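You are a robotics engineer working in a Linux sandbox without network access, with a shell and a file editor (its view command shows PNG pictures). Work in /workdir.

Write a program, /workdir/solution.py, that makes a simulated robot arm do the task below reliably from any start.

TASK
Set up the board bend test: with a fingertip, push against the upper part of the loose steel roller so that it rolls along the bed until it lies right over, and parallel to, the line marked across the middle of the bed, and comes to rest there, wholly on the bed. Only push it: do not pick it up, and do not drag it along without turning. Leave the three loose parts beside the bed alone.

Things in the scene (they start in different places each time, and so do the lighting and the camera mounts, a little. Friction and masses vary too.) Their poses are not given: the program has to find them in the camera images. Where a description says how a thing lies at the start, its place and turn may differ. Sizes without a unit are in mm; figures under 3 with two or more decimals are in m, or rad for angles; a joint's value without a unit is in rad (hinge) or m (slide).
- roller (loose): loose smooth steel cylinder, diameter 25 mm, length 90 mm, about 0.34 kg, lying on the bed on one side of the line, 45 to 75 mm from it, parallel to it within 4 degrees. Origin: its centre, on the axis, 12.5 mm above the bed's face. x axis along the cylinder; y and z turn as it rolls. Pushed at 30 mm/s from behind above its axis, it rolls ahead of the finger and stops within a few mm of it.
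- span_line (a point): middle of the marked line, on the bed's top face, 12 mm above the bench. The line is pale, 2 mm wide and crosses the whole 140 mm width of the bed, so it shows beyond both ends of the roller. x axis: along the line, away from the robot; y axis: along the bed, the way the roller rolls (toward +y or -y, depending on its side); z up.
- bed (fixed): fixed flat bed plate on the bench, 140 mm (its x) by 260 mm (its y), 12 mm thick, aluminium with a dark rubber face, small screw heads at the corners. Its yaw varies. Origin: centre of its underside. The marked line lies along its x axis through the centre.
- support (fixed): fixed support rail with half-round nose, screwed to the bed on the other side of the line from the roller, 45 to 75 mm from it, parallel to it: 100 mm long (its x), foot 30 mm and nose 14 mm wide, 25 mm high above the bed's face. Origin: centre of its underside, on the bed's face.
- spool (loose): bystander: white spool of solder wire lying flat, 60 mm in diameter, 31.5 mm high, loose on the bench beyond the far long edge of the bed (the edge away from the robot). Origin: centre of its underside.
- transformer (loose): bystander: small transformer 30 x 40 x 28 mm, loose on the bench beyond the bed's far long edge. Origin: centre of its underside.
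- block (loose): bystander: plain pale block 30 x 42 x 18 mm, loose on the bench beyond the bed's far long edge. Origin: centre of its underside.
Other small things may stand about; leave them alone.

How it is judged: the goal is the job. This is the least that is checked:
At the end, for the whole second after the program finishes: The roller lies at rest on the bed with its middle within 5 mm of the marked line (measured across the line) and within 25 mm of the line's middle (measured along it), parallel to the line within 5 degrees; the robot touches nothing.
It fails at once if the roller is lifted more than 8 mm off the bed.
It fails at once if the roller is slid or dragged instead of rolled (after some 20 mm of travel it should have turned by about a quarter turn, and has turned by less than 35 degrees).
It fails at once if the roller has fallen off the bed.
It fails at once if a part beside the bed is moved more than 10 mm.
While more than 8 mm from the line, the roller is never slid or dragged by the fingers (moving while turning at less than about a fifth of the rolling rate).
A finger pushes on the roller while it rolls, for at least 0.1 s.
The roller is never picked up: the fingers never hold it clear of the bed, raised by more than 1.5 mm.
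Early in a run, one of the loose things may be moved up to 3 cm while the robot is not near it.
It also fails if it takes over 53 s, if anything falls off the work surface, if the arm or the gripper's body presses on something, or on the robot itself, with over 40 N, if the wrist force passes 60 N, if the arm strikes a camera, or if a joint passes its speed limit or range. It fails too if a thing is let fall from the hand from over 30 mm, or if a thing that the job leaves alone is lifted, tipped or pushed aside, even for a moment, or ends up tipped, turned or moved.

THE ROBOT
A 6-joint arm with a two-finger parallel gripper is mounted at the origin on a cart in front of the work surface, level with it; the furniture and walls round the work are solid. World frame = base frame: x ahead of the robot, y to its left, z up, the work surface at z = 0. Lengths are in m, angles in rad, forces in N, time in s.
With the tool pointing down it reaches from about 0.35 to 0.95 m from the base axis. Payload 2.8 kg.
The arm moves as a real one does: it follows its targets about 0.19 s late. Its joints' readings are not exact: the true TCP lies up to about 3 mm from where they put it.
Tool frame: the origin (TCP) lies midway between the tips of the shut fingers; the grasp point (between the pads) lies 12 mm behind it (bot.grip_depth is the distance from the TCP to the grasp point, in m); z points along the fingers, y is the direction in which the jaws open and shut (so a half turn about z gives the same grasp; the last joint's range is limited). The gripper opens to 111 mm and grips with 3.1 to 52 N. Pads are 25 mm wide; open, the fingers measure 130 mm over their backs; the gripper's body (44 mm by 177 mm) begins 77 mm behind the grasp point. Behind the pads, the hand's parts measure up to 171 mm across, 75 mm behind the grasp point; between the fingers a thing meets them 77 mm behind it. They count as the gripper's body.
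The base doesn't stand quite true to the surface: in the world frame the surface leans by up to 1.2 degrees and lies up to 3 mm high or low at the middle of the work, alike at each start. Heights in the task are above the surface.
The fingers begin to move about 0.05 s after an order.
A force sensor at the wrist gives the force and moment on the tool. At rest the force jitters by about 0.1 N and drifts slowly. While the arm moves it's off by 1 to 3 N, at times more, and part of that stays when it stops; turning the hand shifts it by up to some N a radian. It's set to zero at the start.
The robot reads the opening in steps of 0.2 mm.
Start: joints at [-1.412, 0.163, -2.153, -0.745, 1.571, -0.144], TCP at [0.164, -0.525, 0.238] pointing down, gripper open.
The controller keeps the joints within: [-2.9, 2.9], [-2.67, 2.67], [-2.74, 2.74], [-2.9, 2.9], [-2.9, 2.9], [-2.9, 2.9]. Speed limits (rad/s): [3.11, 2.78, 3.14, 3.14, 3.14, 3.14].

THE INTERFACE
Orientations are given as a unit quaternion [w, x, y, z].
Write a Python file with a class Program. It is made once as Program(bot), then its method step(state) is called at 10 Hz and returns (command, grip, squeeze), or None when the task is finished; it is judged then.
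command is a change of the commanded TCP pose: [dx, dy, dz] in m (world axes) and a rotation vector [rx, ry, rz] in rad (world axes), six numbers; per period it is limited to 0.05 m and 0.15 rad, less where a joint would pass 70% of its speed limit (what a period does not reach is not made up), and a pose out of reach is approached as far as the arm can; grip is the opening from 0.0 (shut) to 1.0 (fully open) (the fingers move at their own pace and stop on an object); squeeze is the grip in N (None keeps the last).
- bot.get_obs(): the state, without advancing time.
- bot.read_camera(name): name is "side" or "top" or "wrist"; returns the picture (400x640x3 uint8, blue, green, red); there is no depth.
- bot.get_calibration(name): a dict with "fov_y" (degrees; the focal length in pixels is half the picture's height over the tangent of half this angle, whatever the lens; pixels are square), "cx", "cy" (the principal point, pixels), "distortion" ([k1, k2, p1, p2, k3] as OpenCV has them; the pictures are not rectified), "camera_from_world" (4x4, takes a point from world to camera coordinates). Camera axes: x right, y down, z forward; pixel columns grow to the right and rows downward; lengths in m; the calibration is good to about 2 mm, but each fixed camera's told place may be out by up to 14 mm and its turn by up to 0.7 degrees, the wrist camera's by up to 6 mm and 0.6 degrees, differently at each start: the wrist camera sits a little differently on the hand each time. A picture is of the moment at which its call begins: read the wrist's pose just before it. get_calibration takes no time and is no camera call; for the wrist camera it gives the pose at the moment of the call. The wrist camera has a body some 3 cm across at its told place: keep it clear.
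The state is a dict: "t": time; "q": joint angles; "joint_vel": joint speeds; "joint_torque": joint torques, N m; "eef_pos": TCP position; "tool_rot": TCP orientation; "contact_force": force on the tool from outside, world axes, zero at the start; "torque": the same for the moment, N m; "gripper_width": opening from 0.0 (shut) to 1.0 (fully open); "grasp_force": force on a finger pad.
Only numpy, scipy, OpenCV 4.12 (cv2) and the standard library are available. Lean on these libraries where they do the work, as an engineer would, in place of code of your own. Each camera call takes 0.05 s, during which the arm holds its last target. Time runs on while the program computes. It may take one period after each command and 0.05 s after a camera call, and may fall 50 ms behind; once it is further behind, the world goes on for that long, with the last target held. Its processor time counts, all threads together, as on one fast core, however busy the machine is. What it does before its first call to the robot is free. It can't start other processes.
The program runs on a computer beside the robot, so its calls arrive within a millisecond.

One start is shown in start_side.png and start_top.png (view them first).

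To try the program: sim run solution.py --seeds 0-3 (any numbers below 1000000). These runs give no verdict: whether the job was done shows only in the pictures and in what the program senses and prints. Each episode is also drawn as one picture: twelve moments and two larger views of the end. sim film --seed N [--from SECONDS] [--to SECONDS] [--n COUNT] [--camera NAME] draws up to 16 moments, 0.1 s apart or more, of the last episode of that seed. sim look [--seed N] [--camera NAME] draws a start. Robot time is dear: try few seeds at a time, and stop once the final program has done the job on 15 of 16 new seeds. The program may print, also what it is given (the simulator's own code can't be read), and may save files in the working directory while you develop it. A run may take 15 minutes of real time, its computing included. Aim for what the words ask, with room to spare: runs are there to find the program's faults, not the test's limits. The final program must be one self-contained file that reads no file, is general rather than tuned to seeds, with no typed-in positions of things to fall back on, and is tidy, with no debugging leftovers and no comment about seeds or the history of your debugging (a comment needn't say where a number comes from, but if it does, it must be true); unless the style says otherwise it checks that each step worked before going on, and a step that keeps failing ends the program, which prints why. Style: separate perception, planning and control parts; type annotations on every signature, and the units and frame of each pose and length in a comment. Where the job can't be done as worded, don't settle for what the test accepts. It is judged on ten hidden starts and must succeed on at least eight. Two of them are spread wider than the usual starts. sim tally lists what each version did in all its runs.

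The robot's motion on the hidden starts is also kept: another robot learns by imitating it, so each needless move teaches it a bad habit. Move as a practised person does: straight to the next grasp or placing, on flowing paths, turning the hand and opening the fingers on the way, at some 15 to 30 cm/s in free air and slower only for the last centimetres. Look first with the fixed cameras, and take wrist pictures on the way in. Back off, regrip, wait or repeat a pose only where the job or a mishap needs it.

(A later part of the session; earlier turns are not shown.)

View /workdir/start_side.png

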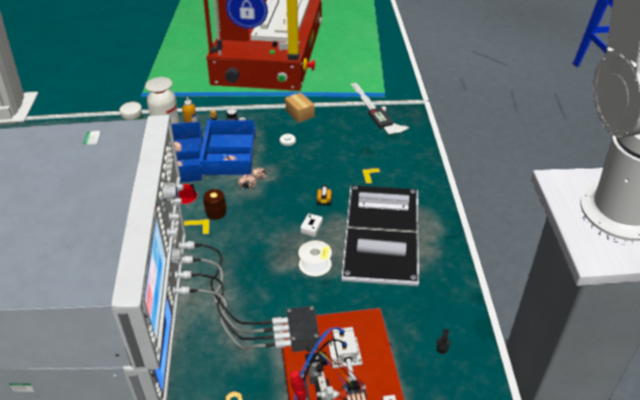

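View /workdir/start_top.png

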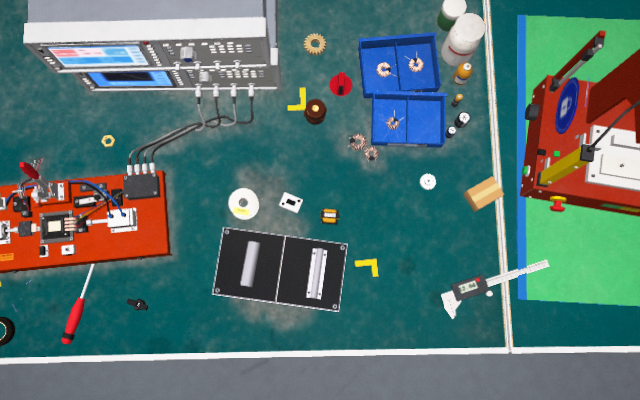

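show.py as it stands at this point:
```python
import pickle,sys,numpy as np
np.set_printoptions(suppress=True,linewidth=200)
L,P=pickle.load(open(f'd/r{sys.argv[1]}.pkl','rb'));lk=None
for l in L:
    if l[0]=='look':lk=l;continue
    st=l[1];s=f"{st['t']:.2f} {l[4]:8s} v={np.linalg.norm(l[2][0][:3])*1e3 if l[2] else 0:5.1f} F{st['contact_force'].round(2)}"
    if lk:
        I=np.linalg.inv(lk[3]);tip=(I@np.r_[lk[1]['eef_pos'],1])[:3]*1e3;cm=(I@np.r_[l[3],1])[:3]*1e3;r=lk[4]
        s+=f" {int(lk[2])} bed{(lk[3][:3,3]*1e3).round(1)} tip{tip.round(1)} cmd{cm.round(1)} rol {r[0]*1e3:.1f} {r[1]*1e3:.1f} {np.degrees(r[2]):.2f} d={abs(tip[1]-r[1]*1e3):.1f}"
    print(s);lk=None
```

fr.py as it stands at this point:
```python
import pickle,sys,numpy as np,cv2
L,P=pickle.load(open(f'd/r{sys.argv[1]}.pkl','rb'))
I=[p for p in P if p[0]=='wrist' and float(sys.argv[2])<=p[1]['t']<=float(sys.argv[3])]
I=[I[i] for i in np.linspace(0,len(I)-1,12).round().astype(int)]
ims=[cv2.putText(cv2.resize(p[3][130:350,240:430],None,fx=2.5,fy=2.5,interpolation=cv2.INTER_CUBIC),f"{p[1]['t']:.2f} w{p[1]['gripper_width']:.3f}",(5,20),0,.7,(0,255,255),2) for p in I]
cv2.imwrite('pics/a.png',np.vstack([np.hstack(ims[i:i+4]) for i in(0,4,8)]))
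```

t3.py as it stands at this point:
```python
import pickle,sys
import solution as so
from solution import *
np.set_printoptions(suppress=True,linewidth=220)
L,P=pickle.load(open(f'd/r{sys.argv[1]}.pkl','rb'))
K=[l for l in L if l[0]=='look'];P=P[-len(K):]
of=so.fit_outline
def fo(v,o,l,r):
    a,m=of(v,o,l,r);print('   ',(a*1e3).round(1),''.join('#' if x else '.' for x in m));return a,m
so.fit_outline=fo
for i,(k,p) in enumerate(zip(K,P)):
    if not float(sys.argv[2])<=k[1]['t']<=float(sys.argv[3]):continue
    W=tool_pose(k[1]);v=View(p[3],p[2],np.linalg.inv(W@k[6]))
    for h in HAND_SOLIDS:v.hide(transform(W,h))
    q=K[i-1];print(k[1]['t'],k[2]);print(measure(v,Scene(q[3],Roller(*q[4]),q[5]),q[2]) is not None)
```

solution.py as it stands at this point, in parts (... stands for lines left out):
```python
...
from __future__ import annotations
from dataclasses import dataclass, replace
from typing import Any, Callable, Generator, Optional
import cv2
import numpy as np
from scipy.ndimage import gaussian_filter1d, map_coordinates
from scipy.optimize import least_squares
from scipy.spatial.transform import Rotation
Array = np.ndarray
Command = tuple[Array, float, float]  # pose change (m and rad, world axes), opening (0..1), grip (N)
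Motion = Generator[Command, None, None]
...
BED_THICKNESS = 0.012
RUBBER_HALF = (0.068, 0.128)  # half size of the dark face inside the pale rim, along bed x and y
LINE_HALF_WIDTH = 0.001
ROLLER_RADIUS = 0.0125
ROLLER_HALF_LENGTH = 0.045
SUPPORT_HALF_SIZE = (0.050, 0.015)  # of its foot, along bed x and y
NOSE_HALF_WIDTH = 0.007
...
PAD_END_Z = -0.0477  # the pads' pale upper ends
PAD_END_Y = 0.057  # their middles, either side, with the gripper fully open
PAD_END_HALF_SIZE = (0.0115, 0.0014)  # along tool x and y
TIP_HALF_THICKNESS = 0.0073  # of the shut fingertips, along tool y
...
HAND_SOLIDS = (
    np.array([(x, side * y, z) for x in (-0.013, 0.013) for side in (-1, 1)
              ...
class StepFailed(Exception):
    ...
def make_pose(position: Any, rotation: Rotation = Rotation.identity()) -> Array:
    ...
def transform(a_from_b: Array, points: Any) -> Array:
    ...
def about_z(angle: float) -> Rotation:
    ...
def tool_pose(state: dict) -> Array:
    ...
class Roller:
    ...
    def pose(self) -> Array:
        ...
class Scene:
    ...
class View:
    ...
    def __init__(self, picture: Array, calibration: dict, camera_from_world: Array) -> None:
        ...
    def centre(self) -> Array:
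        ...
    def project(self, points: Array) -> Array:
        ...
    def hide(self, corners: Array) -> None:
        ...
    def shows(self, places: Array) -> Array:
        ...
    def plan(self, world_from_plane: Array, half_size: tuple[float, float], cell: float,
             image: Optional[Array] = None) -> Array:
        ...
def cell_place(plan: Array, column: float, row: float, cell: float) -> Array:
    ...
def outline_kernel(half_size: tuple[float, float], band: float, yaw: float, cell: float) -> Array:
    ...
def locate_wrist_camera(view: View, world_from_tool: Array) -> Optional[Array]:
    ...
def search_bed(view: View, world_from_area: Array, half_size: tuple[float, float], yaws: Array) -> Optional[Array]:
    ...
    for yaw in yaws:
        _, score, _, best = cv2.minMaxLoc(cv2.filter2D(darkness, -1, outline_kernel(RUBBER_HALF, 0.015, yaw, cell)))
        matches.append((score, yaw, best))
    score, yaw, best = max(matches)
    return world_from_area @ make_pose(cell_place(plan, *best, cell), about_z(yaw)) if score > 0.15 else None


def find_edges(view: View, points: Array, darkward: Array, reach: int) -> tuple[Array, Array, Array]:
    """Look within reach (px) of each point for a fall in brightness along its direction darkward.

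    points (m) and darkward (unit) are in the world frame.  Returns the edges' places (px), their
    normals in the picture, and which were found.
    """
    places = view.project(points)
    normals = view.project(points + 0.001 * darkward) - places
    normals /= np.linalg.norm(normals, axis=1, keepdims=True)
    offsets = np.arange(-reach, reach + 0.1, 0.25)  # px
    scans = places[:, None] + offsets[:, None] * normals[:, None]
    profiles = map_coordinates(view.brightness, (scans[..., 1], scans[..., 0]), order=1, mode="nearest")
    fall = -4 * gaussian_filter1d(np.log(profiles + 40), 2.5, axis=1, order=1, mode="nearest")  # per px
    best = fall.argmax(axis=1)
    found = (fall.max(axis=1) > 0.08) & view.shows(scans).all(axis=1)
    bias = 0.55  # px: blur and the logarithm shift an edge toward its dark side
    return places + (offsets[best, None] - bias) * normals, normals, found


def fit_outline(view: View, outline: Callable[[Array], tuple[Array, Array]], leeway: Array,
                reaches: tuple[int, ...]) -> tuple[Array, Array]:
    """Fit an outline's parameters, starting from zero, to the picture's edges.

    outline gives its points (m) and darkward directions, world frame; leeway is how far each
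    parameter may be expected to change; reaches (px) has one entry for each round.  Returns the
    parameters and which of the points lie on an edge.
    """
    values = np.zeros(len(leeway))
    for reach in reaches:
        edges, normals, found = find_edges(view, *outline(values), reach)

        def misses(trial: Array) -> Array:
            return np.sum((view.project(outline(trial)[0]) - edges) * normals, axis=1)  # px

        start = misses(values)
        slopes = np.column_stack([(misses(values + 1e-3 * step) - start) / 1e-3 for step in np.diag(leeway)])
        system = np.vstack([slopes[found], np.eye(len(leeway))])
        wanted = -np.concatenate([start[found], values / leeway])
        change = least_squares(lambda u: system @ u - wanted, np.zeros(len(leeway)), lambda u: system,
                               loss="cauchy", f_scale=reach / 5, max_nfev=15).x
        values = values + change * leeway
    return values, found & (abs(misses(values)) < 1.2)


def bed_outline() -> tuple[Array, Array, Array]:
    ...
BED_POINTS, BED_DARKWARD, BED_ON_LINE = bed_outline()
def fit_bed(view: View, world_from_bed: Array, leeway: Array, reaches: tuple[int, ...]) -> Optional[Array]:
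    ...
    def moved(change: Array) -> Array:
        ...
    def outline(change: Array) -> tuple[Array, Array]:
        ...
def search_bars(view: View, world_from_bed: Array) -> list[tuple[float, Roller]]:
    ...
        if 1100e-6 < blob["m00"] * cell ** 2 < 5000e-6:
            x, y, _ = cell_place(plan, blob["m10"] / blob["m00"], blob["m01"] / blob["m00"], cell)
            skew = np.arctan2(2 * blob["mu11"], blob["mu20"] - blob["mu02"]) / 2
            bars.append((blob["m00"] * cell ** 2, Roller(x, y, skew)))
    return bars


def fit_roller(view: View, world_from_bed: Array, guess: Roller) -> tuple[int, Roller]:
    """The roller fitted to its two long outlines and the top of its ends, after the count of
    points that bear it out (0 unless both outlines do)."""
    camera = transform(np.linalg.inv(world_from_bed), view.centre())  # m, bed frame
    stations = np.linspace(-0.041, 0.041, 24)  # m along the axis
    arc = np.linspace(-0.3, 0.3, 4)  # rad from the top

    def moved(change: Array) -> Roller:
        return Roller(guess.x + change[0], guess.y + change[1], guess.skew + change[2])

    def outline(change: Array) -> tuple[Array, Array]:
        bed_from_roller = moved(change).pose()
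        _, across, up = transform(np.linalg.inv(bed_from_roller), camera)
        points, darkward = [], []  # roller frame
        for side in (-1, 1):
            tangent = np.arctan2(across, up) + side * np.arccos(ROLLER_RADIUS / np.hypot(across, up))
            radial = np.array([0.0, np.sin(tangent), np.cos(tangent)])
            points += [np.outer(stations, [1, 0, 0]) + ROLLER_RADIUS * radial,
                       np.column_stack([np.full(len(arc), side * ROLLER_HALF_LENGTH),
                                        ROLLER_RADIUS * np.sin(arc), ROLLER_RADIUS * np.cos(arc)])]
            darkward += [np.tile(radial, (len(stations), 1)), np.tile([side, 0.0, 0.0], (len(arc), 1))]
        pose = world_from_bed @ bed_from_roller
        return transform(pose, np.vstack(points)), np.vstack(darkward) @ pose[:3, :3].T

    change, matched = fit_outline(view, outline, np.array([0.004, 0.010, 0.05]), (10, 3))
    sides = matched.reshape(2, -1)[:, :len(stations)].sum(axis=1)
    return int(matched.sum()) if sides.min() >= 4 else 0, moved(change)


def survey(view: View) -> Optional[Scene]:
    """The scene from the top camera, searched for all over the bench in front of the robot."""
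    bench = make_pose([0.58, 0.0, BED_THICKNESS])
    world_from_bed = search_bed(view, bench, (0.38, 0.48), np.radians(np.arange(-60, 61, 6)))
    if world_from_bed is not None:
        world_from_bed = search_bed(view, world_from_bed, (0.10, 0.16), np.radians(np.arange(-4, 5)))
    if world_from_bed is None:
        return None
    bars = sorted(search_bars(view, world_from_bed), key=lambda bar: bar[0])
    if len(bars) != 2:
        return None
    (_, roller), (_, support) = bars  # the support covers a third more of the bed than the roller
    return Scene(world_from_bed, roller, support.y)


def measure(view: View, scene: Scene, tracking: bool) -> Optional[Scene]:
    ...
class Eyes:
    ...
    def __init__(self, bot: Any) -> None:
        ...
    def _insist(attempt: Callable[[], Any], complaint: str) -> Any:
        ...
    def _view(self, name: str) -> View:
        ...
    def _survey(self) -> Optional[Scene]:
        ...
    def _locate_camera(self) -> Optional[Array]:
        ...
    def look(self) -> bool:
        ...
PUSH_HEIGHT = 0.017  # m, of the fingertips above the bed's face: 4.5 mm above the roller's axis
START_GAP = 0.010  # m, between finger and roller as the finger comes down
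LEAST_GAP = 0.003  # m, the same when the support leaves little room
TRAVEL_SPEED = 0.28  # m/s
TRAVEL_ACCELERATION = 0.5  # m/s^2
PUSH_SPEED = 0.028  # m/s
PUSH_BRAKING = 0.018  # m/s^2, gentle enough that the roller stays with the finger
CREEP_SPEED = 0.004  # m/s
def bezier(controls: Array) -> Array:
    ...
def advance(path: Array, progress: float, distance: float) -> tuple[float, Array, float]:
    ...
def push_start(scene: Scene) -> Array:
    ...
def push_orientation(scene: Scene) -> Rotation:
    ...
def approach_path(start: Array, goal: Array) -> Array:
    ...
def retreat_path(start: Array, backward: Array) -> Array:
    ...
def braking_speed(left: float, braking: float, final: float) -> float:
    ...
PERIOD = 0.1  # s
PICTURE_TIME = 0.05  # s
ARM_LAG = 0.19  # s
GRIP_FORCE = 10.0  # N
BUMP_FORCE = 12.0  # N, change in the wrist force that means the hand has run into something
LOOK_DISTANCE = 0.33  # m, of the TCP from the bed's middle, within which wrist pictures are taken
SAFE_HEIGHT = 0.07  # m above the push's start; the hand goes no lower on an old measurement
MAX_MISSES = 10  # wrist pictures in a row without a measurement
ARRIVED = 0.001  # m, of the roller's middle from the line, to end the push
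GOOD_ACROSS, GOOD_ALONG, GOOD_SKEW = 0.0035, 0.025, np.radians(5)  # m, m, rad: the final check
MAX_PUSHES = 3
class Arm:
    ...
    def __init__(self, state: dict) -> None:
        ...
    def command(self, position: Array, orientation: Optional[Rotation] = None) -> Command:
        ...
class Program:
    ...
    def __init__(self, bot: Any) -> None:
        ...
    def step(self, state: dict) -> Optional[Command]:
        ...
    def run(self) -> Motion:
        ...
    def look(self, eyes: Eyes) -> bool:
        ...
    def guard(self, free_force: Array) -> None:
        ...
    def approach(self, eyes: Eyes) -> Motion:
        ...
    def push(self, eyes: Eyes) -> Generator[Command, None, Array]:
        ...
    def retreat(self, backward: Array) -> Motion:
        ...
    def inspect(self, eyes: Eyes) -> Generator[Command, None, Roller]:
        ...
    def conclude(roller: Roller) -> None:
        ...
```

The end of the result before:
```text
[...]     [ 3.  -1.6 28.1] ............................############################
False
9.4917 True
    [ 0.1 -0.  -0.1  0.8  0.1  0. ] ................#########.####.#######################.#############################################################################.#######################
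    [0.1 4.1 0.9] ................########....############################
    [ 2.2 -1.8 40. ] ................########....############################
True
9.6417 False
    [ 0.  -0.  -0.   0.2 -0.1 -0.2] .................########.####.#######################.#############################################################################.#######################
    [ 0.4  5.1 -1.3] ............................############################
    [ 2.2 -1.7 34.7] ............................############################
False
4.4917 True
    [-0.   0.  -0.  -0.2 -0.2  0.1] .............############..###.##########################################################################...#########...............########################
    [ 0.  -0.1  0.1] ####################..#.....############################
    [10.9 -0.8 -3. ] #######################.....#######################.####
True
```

```bash
cd /workdir; python3 - <<'E'
s=open('solution.py').read()
s=s.replace('''    fall = -4 * gaussian_filter1d(np.log(profiles + 40), 2.5, axis=1, order=1, mode="nearest")  # per px
''','''    darkest = gaussian_filter1d(profiles, 4, axis=1, mode="nearest").min(axis=1, keepdims=True)
    lit = np.tanh((profiles - darkest) / contrast)  # saturates, so that shading is not taken for an edge
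    fall = -4 * gaussian_filter1d(lit, 2.5, axis=1, order=1, mode="nearest")  # per px
''')
E
python3 - <<'E'
s=open('/workdir/solution.py').read()
s=s.replace('''    fall = -4 * gaussian_filter1d(np.log(profiles + 40), 2.5, axis=1, order=1, mode="nearest")  # per px
''','''    levels = np.log(np.minimum(profiles, ceiling) + 40)
    fall = -4 * gaussian_filter1d(levels, 2.5, axis=1, order=1, mode="nearest")  # per px
''')
s=s.replace("darkward: Array, reach: int) -> tuple","darkward: Array, reach: int,\n               ceiling: float) -> tuple")
s=s.replace('''    points (m) and darkward (unit) are in the world frame.  Returns the edges' places (px), their
    normals in the picture, and which were found.''','''    points (m) and darkward (unit) are in the world frame.  Brightness above ceiling counts as alike,
    so that shading is not taken for an edge.  Returns the edges' places (px), their normals in the
    picture, and which were found.''')
s=s.replace("reaches: tuple[int, ...]) -> tuple[Array, Array]:","reaches: tuple[int, ...], ceiling: float = 255.0) -> tuple[Array, Array]:")
s=s.replace("*outline(values), reach)","*outline(values), reach, ceiling)")
a=s.index("def fit_roller");b=s.index("def survey")
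s=s[:a]+'''def fit_roller(view: View, world_from_bed: Array, guess: Roller) -> tuple[int, Roller]:
    """Fit the roller to its outline against the rubber.

    Returns how many points bear the fit out (0 unless some on both long sides do), and the roller.
    """
    camera = transform(np.linalg.inv(world_from_bed), view.centre())  # m, bed frame
    stations = np.linspace(-0.041, 0.041, 24)  # m along the axis
    arc = np.linspace(-0.3, 0.3, 4)  # rad about the axis

    def moved(change: Array) -> Roller:
        return Roller(guess.x + change[0], guess.y + change[1], guess.skew + change[2])

    def outline(change: Array) -> tuple[Array, Array]:
        bed_from_roller = moved(change).pose()
        radius = ROLLER_RADIUS + change[3]  # m, as it seems: the shaded side can fade into the rubber
        along, across, up = transform(np.linalg.inv(bed_from_roller), camera)
        facing = np.arctan2(across, up)
        points, darkward = [], []  # roller frame
        for side in (-1, 1):
            tangent = facing + side * np.arccos(ROLLER_RADIUS / np.hypot(across, up))
            radial = np.array([0.0, np.sin(tangent), np.cos(tangent)])
            rim = facing + arc + np.pi * (side * along > ROLLER_HALF_LENGTH)  # underside of an end in view
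            points += [np.outer(stations, [1, 0, 0]) + radius * radial,
                       np.column_stack([np.full(len(arc), side * ROLLER_HALF_LENGTH),
                                        ROLLER_RADIUS * np.sin(rim), ROLLER_RADIUS * np.cos(rim)])]
            darkward += [np.tile(radial, (len(stations), 1)), np.tile([side, 0.0, 0.0], (len(arc), 1))]
        pose = world_from_bed @ bed_from_roller
        return transform(pose, np.vstack(points)), np.vstack(darkward) @ pose[:3, :3].T

    rubber = np.percentile(view.plan(world_from_bed, (0.06, 0.09), 0.003), 30)
    change, matched = fit_outline(view, outline, np.array([0.004, 0.010, 0.05, 0.0003]), (10, 3), rubber + 40)
    sides = matched.reshape(2, -1)[:, :len(stations)].sum(axis=1)
    return int(matched.sum()) if sides.min() >= 4 else 0, moved(change)


'''+s[b:]
open('/workdir/solution.py','w').write(s)
E
python3 t3.py 0 8.5 10.2 | cut -c1-110
cat > sweep_tail.py <<'E'
PUSH_HEIGHT=0.008
def _push(self,eyes):
    side=np.sign(eyes.scene.roller.y);B=eyes.scene.world_from_bed;fw=-side*B[:3,1]
    for i in range(3):
        eyes.look();yield self.arm.command(self.arm.position)
    for i in range(70):
        eyes.look()
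        if np.linalg.norm(self.state['contact_force'])>6 or side*eyes.scene.roller.y<-.005:break
        yield self.arm.command(self.arm.position+fw*.0018+[0,0,.00025 if i>8 else 0])
    return -fw
Program.push=_push
MAX_PUSHES=1
E
cat solution.py dbg_tail.py sweep_tail.py > dev.py; sim run dev.py --seeds 5-5; python3 show.py 1 | tail -n +18
```

```text
8.5917 True
    [ 0.  -0.  -0.   0.1  0.1 -0.2] ..............###########..###.###########################################
seed 5: ran (14.24 s, 0.09 s of it while the program computed)
  peaks (forces smoothed over 0.04 s; joint_speed as a share of its limit): {'wrist_N': 11.1, 'joint_speed': 0.24}
  printed:
    Not done: the roller lies -6.2 mm across the line and +0.6 mm along it, at -1.9 degrees to it.
    log 1
seed 5 drawn, picture: /workdir/pics/film_16_5.png
1 run
1.99 approach v= 42.0 F[ 0.03 -0.65  1.96] 1 bed[476.1  -8.9   3.4] tip[-103.6 -203.5  175.2] cmd[ -75.6 -110.1  147.8] rol -7.2 75.6 -1.69 d=279.1
2.14 approach v= 42.0 F[-1.92  0.14  0.12] 1 bed[475.8  -9.    3.7] tip[ -90.7 -165.2  165.7] cmd[-62.8 -71.6 136.7] rol -7.1 75.6 -1.72 d=240.8
2.29 approach v= 41.9 F[-0.69 -0.92  0.94] 1 bed[475.7  -9.    4.1] tip[ -78.  -126.5  155.2] cmd[-50.3 -33.4 124.3] rol -7.3 75.5 -1.80 d=202.0
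2.44 approach v= 41.9 F[-1.29 -2.26 -0.02] 1 bed[475.5  -9.    4.4] tip[-69.9 -86.7 141.6] cmd[-37.9   4.1 110.1] rol -7.1 75.5 -1.81 d=162.2
2.59 approach v= 41.9 F[ 0.13 -0.44  1.63] 1 bed[475.4  -9.1   4.5] tip[-57.1 -48.9 130.3] cmd[-25.9  40.5  92.7] rol -7.0 75.6 -1.95 d=124.5
2.74 approach v= 33.9 F[0.44 0.46 0.03] 1 bed[475.1  -9.    4.6] tip[-44.3 -11.4 117.5] cmd[-17.1  67.9  74.7] rol -7.2 75.5 -1.89 d=86.9
2.89 approach v= 27.0 F[ 0.58 -1.06 -0.87] 1 bed[475.   -9.1   5. ] tip[-32.   25.  101.6] cmd[-11.2  87.   56. ] rol -7.6 75.4 -1.99 d=50.4
3.04 approach v= 20.2 F[ 0.65 -0.48 -0.95] 1 bed[474.8  -9.    5.5] tip[-22.6  55.2  83.5] cmd[-7.8 97.7 39. ] rol -7.4 75.1 -2.00 d=20.0
3.19 approach v= 15.6 F[ 0.62 -1.45  1.57] 1 bed[474.7  -8.9   5.7] tip[-16.   77.4  65.3] cmd[ -0.8 102.3  25.7] rol 4.1 74.7 -1.96 d=2.7
3.34 approach v=  9.0 F[-0.88  0.05  0.32] 1 bed[474.7  -8.8   5.9] tip[-12.   91.4  47.9] cmd[ -3.5 104.   17.1] rol -7.5 74.9 -1.83 d=16.5
3.49 approach v=  5.1 F[-1.24 -0.86 -0.58] 1 bed[474.6  -8.6   6.2] tip[-6.7 98.7 33.2] cmd[ -5.1 104.4  12. ] rol -7.7 74.9 -1.82 d=23.8
3.64 approach v=  4.1 F[-0.11  0.04 -0.72] 1 bed[474.7  -8.6   6.4] tip[ -5.  102.   22.7] cmd[ -6.  104.6   7.8] rol -7.7 74.9 -1.86 d=27.1
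3.79 approach v=  0.4 F[ 0.42 -1.1  -0.47] 1 bed[474.6  -8.5   6.3] tip[ -5.5 103.3  15.2] cmd[ -6.4 104.6   7.9] rol -7.7 74.9 -1.83 d=28.5
3.94 _push    v=  0.0 F[-0.25 -0.4   0.29] 1 bed[474.6  -8.5   6.4] tip[ -5.9 103.9  10.5] cmd[ -6.3 104.5   7.9] rol -7.7 74.9 -1.84 d=29.0
4.09 _push    v=  0.0 F[ 0.02 -0.61 -0.03] 1 bed[474.6  -8.5   6.4] tip[ -6.3 104.1   8.8] cmd[ -6.3 104.5   7.9] rol -7.8 74.9 -1.85 d=29.2
4.24 _push    v=  0.0 F[ 0.25 -0.39  0.23] 1 bed[474.6  -8.4   6.4] tip[ -6.  104.2   9. ] cmd[ -6.3 104.5   7.9] rol -7.7 74.9 -1.91 d=29.4
4.39 _push    v=  1.8 F[-0.05 -0.35  0.33] 1 bed[474.6  -8.5   6.4] tip[ -6.  104.2   9.1] cmd[ -6.3 102.7   7.9] rol -7.8 74.8 -1.85 d=29.4
4.54 _push    v=  1.8 F[-0.11 -0.47  0.09] 1 bed[474.6  -8.5   6.4] tip[ -6.1 104.2   8.8] cmd[ -6.3 100.9   7.9] rol -7.7 74.8 -1.92 d=29.4
4.69 _push    v=  1.8 F[ 0.25 -0.24  0.4 ] 1 bed[474.6  -8.5   6.4] tip[ -6.2 104.2   8.6] cmd[-6.3 99.1  8. ] rol -7.7 74.9 -1.87 d=29.4
4.84 _push    v=  1.8 F[-0.27  0.15  0.16] 1 bed[474.6  -8.4   6.4] tip[ -5.8 104.1   8.9] cmd[-6.3 97.3  7.9] rol -7.7 74.8 -1.88 d=29.3
4.99 _push    v=  1.8 F[-0.64 -0.07 -0.39] 1 bed[474.6  -8.4   6.4] tip[ -4.5 101.8   9.3] cmd[-6.3 95.5  7.9] rol -7.7 74.8 -1.87 d=27.0
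5.14 _push    v=  1.8 F[0.68 0.14 0.41] 1 bed[474.7  -8.5   6.4] tip[-4.4 98.7  9.2] cmd[-6.4 93.7  8. ] rol -7.8 74.8 -1.84 d=23.8
5.29 _push    v=  1.8 F[-0.05 -0.16 -0.26] 1 bed[474.7  -8.5   6.4] tip[-5.5 96.   8.8] cmd[-6.4 91.9  8. ] rol -7.8 74.9 -1.84 d=21.2
5.44 _push    v=  1.8 F[ 0.11 -0.13 -0.65] 1 bed[474.7  -8.4   6.4] tip[-5.8 94.   8.8] cmd[-6.4 90.1  8. ] rol -10.8 73.8 -1.90 d=20.1
5.59 _push    v=  1.8 F[ 0.73  0.   -0.21] 1 bed[474.7  -8.4   6.4] tip[-6.  92.1  8.8] cmd[-6.4 88.3  8. ] rol -10.9 72.1 -1.93 d=20.0
5.74 _push    v=  1.8 F[0.37 0.34 0.12] 1 bed[474.7  -8.4   6.4] tip[-6.1 90.2  8.8] cmd[-6.4 86.5  8.3] rol -11.0 70.3 -1.89 d=20.0
5.89 _push    v=  1.8 F[ 0.06 -0.1   0.43] 1 bed[474.7  -8.4   6.3] tip[-6.1 88.4  8.9] cmd[-6.4 84.7  8.6] rol -11.1 68.4 -1.97 d=20.0
6.04 _push    v=  1.8 F[ 0.82 -0.19  0.06] 1 bed[474.7  -8.4   6.4] tip[-6.3 86.6  8.7] cmd[-6.4 82.8  8.8] rol -11.1 66.5 -1.96 d=20.0
6.19 _push    v=  1.8 F[ 0.04 -0.4   0.11] 1 bed[474.7  -8.4   6.4] tip[-6.5 84.7  8.7] cmd[-6.4 81.   9.1] rol -11.2 64.8 -1.87 d=20.0
6.34 _push    v=  1.8 F[ 0.22 -0.08  0.05] 1 bed[474.7  -8.4   6.3] tip[-6.8 82.9  8.6] cmd[-6.4 79.2  9.4] rol -11.3 62.9 -1.88 d=20.0
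6.49 _push    v=  1.8 F[ 0.44  0.05 -0.08] 1 bed[474.7  -8.4   6.3] tip[-7.  81.1  8.4] cmd[-6.4 77.4  9.6] rol -11.3 61.0 -1.96 d=20.0
6.64 _push    v=  1.8 F[0.46 0.29 0.26] 1 bed[474.8  -8.4   6.3] tip[-7.3 79.2  8.3] cmd[-6.4 75.6  9.9] rol -11.3 59.2 -1.95 d=20.0
6.79 _push    v=  1.8 F[ 0.09 -0.27 -0.21] 1 bed[474.7  -8.4   6.4] tip[-7.5 77.4  8.1] cmd[-6.4 73.8 10.1] rol -11.3 57.4 -1.92 d=20.0
6.94 _push    v=  1.8 F[ 0.01  0.28 -0.57] 1 bed[474.8  -8.4   6.4] tip[-7.  75.6  9.2] cmd[-6.4 72.  10.4] rol -11.4 55.6 -1.90 d=20.0
7.09 _push    v=  1.8 F[-0.41 -0.07  0.16] 1 bed[474.8  -8.4   6.4] tip[-6.4 73.9 10.4] cmd[-6.4 70.1 10.6] rol -11.4 54.0 -1.95 d=19.9
7.24 _push    v=  1.8 F[-0.06  0.05  0.1 ] 1 bed[474.8  -8.4   6.3] tip[-6.3 72.1 10.8] cmd[-6.4 68.4 10.9] rol -11.5 52.3 -1.97 d=19.8
7.39 _push    v=  1.8 F[ 0.41 -0.64 -0.31] 1 bed[474.8  -8.4   6.3] tip[-6.3 70.3 11.1] cmd[-6.4 66.5 11.1] rol -11.6 50.4 -1.96 d=19.8
7.54 _push    v=  1.8 F[-0.28  0.06  0.27] 1 bed[474.8  -8.3   6.4] tip[-6.3 68.4 11.4] cmd[-6.4 64.7 11.4] rol -11.6 48.6 -1.95 d=19.8
7.69 _push    v=  1.8 F[-0.29  0.01 -0.11] 1 bed[474.8  -8.4   6.3] tip[-6.3 66.6 11.7] cmd[-6.4 62.9 11.7] rol -11.6 46.8 -1.88 d=19.8
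7.84 _push    v=  1.8 F[-0.17 -0.2  -0.21] 1 bed[474.9  -8.5   5.9] tip[-6.3 65.  11.9] cmd[-6.4 61.3 11.9] rol -11.8 45.3 -1.87 d=19.8
7.99 _push    v=  1.8 F[ 0.36  0.2  -0.08] 1 bed[474.8  -8.5   6. ] tip[-6.3 63.2 12.2] cmd[-6.4 59.5 12.2] rol 0.3 43.0 -1.88 d=20.2
8.14 _push    v=  1.8 F[ 0.35  0.18 -0.14] 1 bed[474.9  -8.5   6. ] tip[-6.3 61.4 12.5] cmd[-6.5 57.7 12.4] rol 0.2 41.2 -1.86 d=20.2
8.29 _push    v=  1.8 F[0.31 0.43 0.08] 1 bed[474.8  -8.5   5.9] tip[-6.3 59.6 12.7] cmd[-6.4 55.9 12.7] rol 0.3 39.5 -1.89 d=20.1
8.44 _push    v=  1.8 F[ 0.33  0.22 -0.  ] 1 bed[474.8  -8.5   5.9] tip[-6.3 57.8 13. ] cmd[-6.4 54.1 13. ] rol 0.2 37.6 -1.88 d=20.2
8.59 _push    v=  1.8 F[0.35 0.83 0.23] 1 bed[474.8  -8.4   6. ] tip[-6.3 56.  13.2] cmd[-6.4 52.2 13.2] rol 0.1 35.8 -1.88 d=20.1
8.74 _push    v=  1.8 F[0.72 0.04 0.12] 1 bed[474.8  -8.4   6. ] tip[-6.3 54.1 13.4] cmd[-6.4 50.4 13.4] rol -0.0 34.1 -1.78 d=20.0
8.89 _push    v=  1.8 F[ 0.2  -0.09  0.45] 1 bed[474.9  -8.4   6. ] tip[-6.3 52.5 13.7] cmd[-6.4 48.6 13.7] rol -0.1 32.5 -1.86 d=20.1
9.04 _push    v=  1.8 F[-0.1   0.37  0.19] 1 bed[474.9  -8.4   6. ] tip[-6.3 50.7 13.9] cmd[-6.4 46.8 13.9] rol -0.3 30.7 -1.89 d=20.0
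9.19 _push    v=  1.8 F[0.21 0.15 0.56] 1 bed[474.8  -8.4   5.9] tip[-6.3 48.9 14.2] cmd[-6.4 45.  14.2] rol -0.3 28.9 -1.85 d=20.0
9.34 _push    v=  1.8 F[0.5  0.53 0.53] 1 bed[474.9  -8.4   6. ] tip[-6.3 47.1 14.5] cmd[-6.4 43.2 14.5] rol -0.4 27.2 -1.82 d=19.9
9.49 _push    v=  1.8 F[ 0.13 -0.08  0.58] 1 bed[474.8  -8.4   6. ] tip[-6.3 45.3 14.7] cmd[-6.4 41.4 14.7] rol 0.8 25.4 -1.85 d=19.9
9.64 _push    v=  1.8 F[ 0.21 -0.08  0.56] 1 bed[474.9  -8.4   6. ] tip[-6.3 43.5 15. ] cmd[-6.5 39.5 14.9] rol 0.7 23.6 -1.93 d=19.9
9.79 _push    v=  1.8 F[ 0.54 -0.22  0.25] 1 bed[474.9  -8.4   5.9] tip[-6.3 41.7 15.2] cmd[-6.4 37.8 15.3] rol 0.7 21.9 -1.85 d=19.8
9.94 _push    v=  1.8 F[-0.08  0.15 -0.1 ] 1 bed[474.9  -8.4   5.9] tip[-6.4 39.9 15.5] cmd[-6.5 36.  15.5] rol 0.6 20.1 -1.85 d=19.8
10.09 _push    v=  1.8 F[0.15 0.28 0.37] 1 bed[474.9  -8.5   6. ] tip[-6.4 38.1 15.7] cmd[-6.5 34.2 15.7] rol -0.1 16.2 0.06 d=21.9
10.24 _push    v=  1.8 F[ 0.02 -0.08 -0.1 ] 1 bed[474.9  -8.5   6. ] tip[-6.4 36.4 15.9] cmd[-6.5 32.5 15.9] rol -0.4 15.2 -0.02 d=21.2
10.39 _push    v=  1.8 F[0.18 0.   0.27] 1 bed[474.9  -8.5   6. ] tip[-6.4 34.6 16.2] cmd[-6.5 30.7 16.2] rol -1.9 14.4 -0.10 d=20.2
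10.54 _push    v=  1.8 F[0.21 0.47 0.3 ] 1 bed[474.9  -8.4   6. ] tip[-6.4 32.7 16.5] cmd[-6.5 28.8 16.5] rol -1.8 13.3 -1.82 d=19.4
10.69 _push    v=  1.8 F[-0.13  0.38  0.06] 1 bed[474.9  -8.4   5.9] tip[-6.4 30.9 16.7] cmd[-6.5 27.  16.8] rol -1.9 11.6 -1.92 d=19.3
10.84 _push    v=  1.8 F[0.13 0.32 0.35] 1 bed[475.   -8.4   5.9] tip[-6.3 29.  17.1] cmd[-6.5 25.2 17.1] rol -2.0 9.9 -1.87 d=19.1
10.99 _push    v=  1.8 F[0.14 0.01 0.62] 1 bed[475.   -8.4   5.9] tip[-6.4 27.2 17.3] cmd[-6.5 23.3 17.3] rol -2.2 8.2 -1.84 d=19.0
11.14 _push    v=  1.8 F[0.61 0.6  0.25] 1 bed[475.   -8.4   5.9] tip[-6.4 25.4 17.5] cmd[-6.5 21.5 17.5] rol -2.3 6.4 -1.88 d=19.0
11.29 _push    v=  1.8 F[-0.11  0.68  0.24] 1 bed[475.   -8.3   5.9] tip[-6.4 23.6 17.8] cmd[-6.5 19.7 17.8] rol -2.4 4.7 -1.91 d=18.8
11.44 _push    v=  1.8 F[0.25 0.38 0.29] 1 bed[475.   -8.4   5.8] tip[-6.5 21.8 18.1] cmd[-6.5 17.9 18.1] rol -2.6 3.1 -1.88 d=18.7
11.59 _push    v=  1.8 F[0.55 0.71 0.57] 1 bed[475.   -8.4   5.9] tip[-6.5 20.  18.2] cmd[-6.5 16.1 18.3] rol 1.2 1.3 -1.88 d=18.7
11.74 _push    v=  1.8 F[ 0.1   0.1  -0.02] 1 bed[475.1  -8.3   5.9] tip[-6.6 18.2 18.5] cmd[-6.6 14.3 18.6] rol 1.0 -0.5 -1.89 d=18.6
11.89 _push    v=  1.8 F[-0.17  0.25  1.41] 1 bed[475.   -8.3   5.8] tip[-6.3 16.3 19. ] cmd[-6.5 12.5 18.9] rol 0.8 -1.9 -1.89 d=18.2
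12.04 _push    v=  1.8 F[0.1 0.6 0.6] 1 bed[475.   -8.3   5.8] tip[-6.2 14.6 19.3] cmd[-6.5 10.6 19.1] rol 0.8 -3.5 -1.98 d=18.0
12.19 retreat  v=  4.9 F[-1.04  4.36  7.72] 1 bed[475.   -8.3   5.8] tip[-6.2 13.  19.6] cmd[-6.4 13.2 23.4] rol 0.7 -4.5 -1.86 d=17.4
12.34 retreat  v= 10.0 F[-1.75  3.09  5.35]
12.44 retreat  v= 15.0 F[ 0.21 -0.24  0.01]
12.54 retreat  v= 16.2 F[ 0.23 -0.9  -1.4 ]
12.64 retreat  v=  9.7 F[ 0.53 -1.65 -1.57]
12.74 inspect  v=  0.0 F[ 0.8   0.42 -0.63] 1 bed[475.1  -8.5   5.5] tip[-4.2 11.3 53.4] cmd[-5.5 15.5 74.5] rol 0.6 -6.1 -1.90 d=17.4
12.89          v=  0.0 F[ 0.18 -0.85  0.3 ] 1 bed[475.2  -8.6   5.2] tip[-1.4 11.2 74.2] cmd[-5.5 15.5 74.8] rol 0.6 -6.2 -1.92 d=17.3
Traceback (most recent call last):
  File "/workdir/t3.py", line 15, in <module>
    q=K[i-1];print(k[1]['t'],k[2]);print(measure(v,Scene(q[3],Roller(*q[4]),q[5]),q[2]) is not None)
                                         ~~~~~~~^^^^^^^^^^^^^^^^^^^^^^^^^^^^^^^^^^^^^^^
  File "/workdir/solution.py", line 359, in measure
    count, roller = max((fit_roller(view, world_from_bed, guess) for guess in guesses[:2]), key=lambda fit: fit[0])
                    ~~~^^^^^^^^^^^^^^^^^^^^^^^^^^^^^^^^^^^^^^^^^^^^^^^^^^^^^^^^^^^^^^^^^^^^^^^^^^^^^^^^^^^^^^^^^^^^
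  File "/workdir/solution.py", line 359, in <genexpr>
    count, roller = max((fit_roller(view, world_from_bed, guess) for guess in guesses[:2]), key=lambda fit: fit[0])
                         ~~~~~~~~~~^^^^^^^^^^^^^^^^^^^^^^^^^^^^^
  File "/workdir/solution.py", line 325, in fit_roller
    change, matched = fit_outline(view, outline, np.array([0.004, 0.010, 0.05, 0.0003]), (10, 3), rubber + 40)
                      ~~~~~~~~~~~^^^^^^^^^^^^^^^^^^^^^^^^^^^^^^^^^^^^^^^^^^^^^^^^^^^^^^^^^^^^^^^^^^^^^^^^^^^^^
TypeError: fo() takes 4 positional arguments but 5 were given
```

```bash
cd /workdir; sed -i 's/def fo(v,o,l,r):/def fo(*A):/;s/of(v,o,l,r)/of(*A)/' t3.py; sim run dev.py --seeds 11-11; python3 show.py 2 | grep -v approach | cut -c1-45,66-200; python3 fr.py 1 3 12.9
```

View /workdir/pics/a.png

```text
seed 11: ran (12.92 s, 0.12 s of it while the program computed)
  peaks (forces smoothed over 0.04 s; joint_speed as a share of its limit): {'wrist_N': 0.92, 'joint_speed': 0.23}
  printed:
    Not done: the roller lies -24.6 mm across the line and +5.3 mm along it, at +0.7 degrees to it.
    log 2
seed 11 drawn, picture: /workdir/pics/film_17_11.png
1 run
3.67 _push    v=  0.0 F[-0.38  0.57  0.44] 1  7. ] tip[ 6.7 93.2  9.9] cmd[ 6.7 93.7  7.2] rol 6.6 63.8 0.03 d=29.3
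3.83 _push    v=  0.0 F[ 0.54 -0.37 -0.29] 1  7.2] tip[ 6.7 93.2  8. ] cmd[ 6.7 93.6  7. ] rol 6.6 63.8 0.07 d=29.4
3.98 _push    v=  0.0 F[0.25 0.06 0.32] 1 bed2] tip[ 7.  93.3  8. ] cmd[ 6.7 93.6  7. ] rol 6.6 63.8 0.09 d=29.5
4.12 _push    v=  1.8 F[ 0.11 -0.32  0.28] 1  7.2] tip[ 7.  93.3  7.9] cmd[ 6.7 91.8  7. ] rol 6.6 63.8 0.08 d=29.5
4.28 _push    v=  1.8 F[ 0.16 -0.09  0.36] 1  7.2] tip[ 6.9 93.3  7.7] cmd[ 6.7 90.   6.9] rol 6.6 63.8 0.07 d=29.5
4.42 _push    v=  1.8 F[ 0.44 -0.12  0.3 ] 1  7.2] tip[ 7.1 93.3  7.9] cmd[ 6.7 88.2  7. ] rol 6.6 63.8 0.11 d=29.5
4.58 _push    v=  1.8 F[ 0.16  0.19 -0.07] 1  7.3] tip[ 7.4 93.2  8.1] cmd[ 6.6 86.4  6.9] rol 6.6 63.8 0.09 d=29.5
4.72 _push    v=  1.8 F[-0.2   0.   -0.43] 1  7.2] tip[ 8.3 91.3  8.5] cmd[ 6.6 84.8  7.1] rol 6.6 63.8 0.09 d=27.5
4.88 _push    v=  1.8 F[0.87 0.09 0.35] 1 bed1] tip[ 9.1 88.   8.6] cmd[ 6.8 83.   7.2] rol 6.6 63.8 0.05 d=24.2
5.03 _push    v=  1.8 F[ 0.03 -0.43  0.02] 1  7. ] tip[ 7.7 85.3  8. ] cmd[ 6.7 81.1  7.2] rol 6.6 63.8 0.06 d=21.5
5.17 _push    v=  1.8 F[0.01 0.34 0.4 ] 1 bed ] tip[ 7.2 83.1  7.8] cmd[ 6.7 79.3  7.2] rol 6.6 63.3 0.10 d=19.9
5.33 _push    v=  1.8 F[-0.24  0.28  0.07] 1  7. ] tip[ 7.  81.3  7.7] cmd[ 6.7 77.5  7.2] rol 6.6 61.4 0.05 d=19.9
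5.47 _push    v=  1.8 F[ 0.11 -0.01  0.21] 1  7. ] tip[ 6.8 79.4  7.6] cmd[ 6.7 75.7  7.5] rol 6.5 59.6 0.06 d=19.8
5.62 _push    v=  1.8 F[0.05 0.18 0.26] 1 bed9] tip[ 6.7 77.6  7.6] cmd[ 6.7 73.8  7.8] rol 6.6 57.7 0.06 d=19.9
5.78 _push    v=  1.8 F[ 0.17 -0.32  0.46] 1  6.9] tip[ 6.5 75.8  7.4] cmd[ 6.7 72.1  8.1] rol 6.6 55.8 0.08 d=19.9
5.92 _push    v=  1.8 F[0.86 0.19 0.31] 1 bed9] tip[ 6.2 73.9  7.2] cmd[ 6.7 70.3  8.3] rol 6.6 54.0 0.03 d=19.9
6.08 _push    v=  1.8 F[0.05 0.22 0.42] 1 bed9] tip[ 5.9 72.1  7. ] cmd[ 6.7 68.4  8.6] rol 6.6 52.3 0.06 d=19.8
6.22 _push    v=  1.8 F[ 0.29  0.21 -0.17] 1  6.9] tip[ 5.8 70.3  7. ] cmd[ 6.7 66.6  8.8] rol 6.6 50.4 0.05 d=19.9
6.38 _push    v=  1.8 F[-0.66 -0.21  0.12] 1  6.9] tip[ 6.6 68.5  8.5] cmd[ 6.7 64.8  9.1] rol 6.6 48.7 0.01 d=19.8
6.53 _push    v=  1.8 F[-0.4   0.58 -0.02] 1  6.7] tip[ 6.9 66.8  9.4] cmd[ 6.7 63.1  9.5] rol 6.6 47.1 0.03 d=19.6
6.67 _push    v=  1.8 F[ 0.19  0.46 -0.09] 1  6.7] tip[ 6.9 65.   9.7] cmd[ 6.7 61.2  9.7] rol 6.6 45.3 0.06 d=19.7
6.83 _push    v=  1.8 F[ 0.49  0.77 -0.03] 1  6.6] tip[ 6.9 63.2 10. ] cmd[ 6.8 59.4 10. ] rol 6.6 43.5 0.06 d=19.7
6.97 _push    v=  1.8 F[0.78 0.33 0.27] 1 bed6] tip[ 6.9 61.4 10.3] cmd[ 6.7 57.6 10.3] rol 6.6 41.7 0.05 d=19.7
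7.12 _push    v=  1.8 F[-0.25  0.68  0.26] 1  6.6] tip[ 6.9 59.6 10.6] cmd[ 6.7 55.9 10.6] rol 6.7 39.9 0.05 d=19.6
7.28 _push    v=  1.8 F[0.19 0.66 0.26] 1 bed6] tip[ 7.  57.8 10.8] cmd[ 6.8 54.  10.8] rol 6.7 38.1 0.07 d=19.7
7.42 _push    v=  1.8 F[-0.09  0.24  0.08] 1  6.6] tip[ 7.  56.  11.1] cmd[ 6.8 52.2 11.1] rol 6.7 36.3 0.06 d=19.7
7.58 _push    v=  1.8 F[-0.15  0.36  0.2 ] 1  6.5] tip[ 7.  54.2 11.4] cmd[ 6.8 50.5 11.4] rol 6.6 34.6 0.00 d=19.5
7.72 _push    v=  1.8 F[ 0.19 -0.1   0.11] 1  6.5] tip[ 7.  52.3 11.7] cmd[ 6.8 48.6 11.7] rol 6.7 32.8 0.07 d=19.6
7.88 _push    v=  1.8 F[ 0.19 -0.13  0.39] 1  6.5] tip[ 7.  50.6 12. ] cmd[ 6.8 46.8 12. ] rol 6.7 30.9 0.10 d=19.6
8.03 _push    v=  1.8 F[ 0.03 -0.13  0.15] 1  6.5] tip[ 7.  48.7 12.2] cmd[ 6.8 45.  12.2] rol 6.7 29.3 0.09 d=19.5
8.18 _push    v=  1.8 F[ 0.97 -0.11  0.24] 1  6.4] tip[ 6.9 47.  12.5] cmd[ 6.8 43.3 12.5] rol 6.7 27.4 0.10 d=19.5
8.32 _push    v=  1.8 F[ 0.56 -0.54 -0.1 ] 1  6.4] tip[ 7.  45.2 12.8] cmd[ 6.7 41.4 12.7] rol 6.7 25.6 0.07 d=19.6
8.47 _push    v=  1.8 F[ 0.32  0.1  -0.11] 1  6.4] tip[ 6.9 43.5 13. ] cmd[ 6.8 39.6 13. ] rol 6.6 24.0 0.06 d=19.6
8.62 _push    v=  1.8 F[0.06 0.03 0.26] 1 bed3] tip[ 7.  41.7 13.3] cmd[ 6.8 37.9 13.3] rol 6.7 22.3 0.04 d=19.4
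8.78 _push    v=  1.8 F[0.09 0.32 0.28] 1 bed4] tip[ 7.  39.9 13.6] cmd[ 6.8 36.  13.5] rol 6.7 20.5 0.00 d=19.5
8.93 _push    v=  1.8 F[ 0.16 -0.12  0.66] 1  6.3] tip[ 7.  38.1 13.8] cmd[ 6.9 34.2 13.8] rol 6.7 18.7 -0.05 d=19.4
9.07 _push    v=  1.8 F[ 0.09 -0.13  0.16] 1  6.4] tip[ 7.  36.4 14. ] cmd[ 6.8 32.5 14. ] rol 6.7 15.8 -0.00 d=20.6
9.22 _push    v=  1.8 F[ 0.32 -0.42  0.63] 1  6.4] tip[ 7.  34.6 14.3] cmd[ 6.8 30.7 14.2] rol 6.8 15.0 -0.06 d=19.6
9.38 _push    v=  1.8 F[ 0.07  0.54 -0.02] 1  6.8] tip[ 6.9 33.9 13.8] cmd[ 6.7 30.  13.8] rol 6.8 14.6 0.08 d=19.3
9.53 _push    v=  1.8 F[ 0.09  0.1  -0.34] 1  7.4] tip[ 6.7 33.7 12.8] cmd[ 6.5 29.8 12.9] rol 6.9 14.6 0.17 d=19.1
9.68 _push    v=  1.8 F[0.55 0.48 0.34] 1 bed3] tip[ 6.5 33.9 11.6] cmd[ 6.3 30.  11.8] rol 7.0 15.1 0.31 d=18.8
9.82 _push    v=  1.8 F[0.18 0.42 0.24] 1 bed ] tip[ 6.2 34.  10.5] cmd[ 6.1 30.1 10.8] rol 7.0 15.4 0.41 d=18.6
9.97 _push    v=  1.8 F[0.09 0.37 0.56] 1 bed7] tip[ 6.  33.7  9.6] cmd[ 5.9 29.9  9.9] rol 3.4 15.4 0.49 d=18.4
10.12 _push    v=  1.8 F[0.11 0.86 0.87] 1 be.4] tip[ 5.9 33.5  8.6] cmd[ 5.7 29.6  9. ] rol 3.5 15.6 0.59 d=17.9
10.28 _push    v=  1.8 F[ 0.75 -0.06  0.83] 1 11.2] tip[ 5.6 33.6  7.4] cmd[ 5.5 29.7  7.8] rol 3.6 16.1 0.69 d=17.5
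10.43 _push    v=  1.8 F[0.46 0.53 0.22] 1 be.9] tip[ 5.4 33.4  6.4] cmd[ 5.3 29.5  6.9] rol 3.8 16.2 0.81 d=17.2
10.57 _push    v=  1.8 F[ 0.44  0.46 -0.01] 1 12.5] tip[ 5.3 33.   5.7] cmd[ 5.2 29.2  6.2] rol 3.8 16.3 0.95 d=16.8
10.72 retreat  v=  4.9 F[ 0.19  0.   -0.11] 1 13. ] tip[ 5.2 33.   4.8] cmd[ 4.9 34.1  8.7] rol 5.0 -25.4 0.78 d=58.4
10.88 retreat  v= 10.0 F[-0.03 -0.14 -0.08]
10.97 retreat  v= 15.0 F[ 1.26 -0.03 -0.15]
11.07 retreat  v= 16.2 F[-0.06 -0.71 -0.17]
11.18 retreat  v=  9.7 F[-0.85  0.78 -0.28]
11.28 inspect  v=  0.0 F[ 0.86 -0.68 -0.47] 1 16.8] tip[ 5.9 39.4 33.1] cmd[ 3.4 48.2 52.1] rol 5.1 -24.5 0.60 d=63.8
11.43 inspect  v=  0.0 F[-1.5  -0.88  0.55] 1 18.2] tip[ 7.5 43.9 50.8] cmd[ 3.4 48.3 50. ] rol 5.1 -24.8 0.76 d=68.7
11.57          v=  0.0 F[ 0.01 -0.17 -0.73] 1 17.7] tip[ 5.9 46.3 53.2] cmd[ 3.8 48.3 50.5] rol 5.3 -24.6 0.70 d=70.9
```

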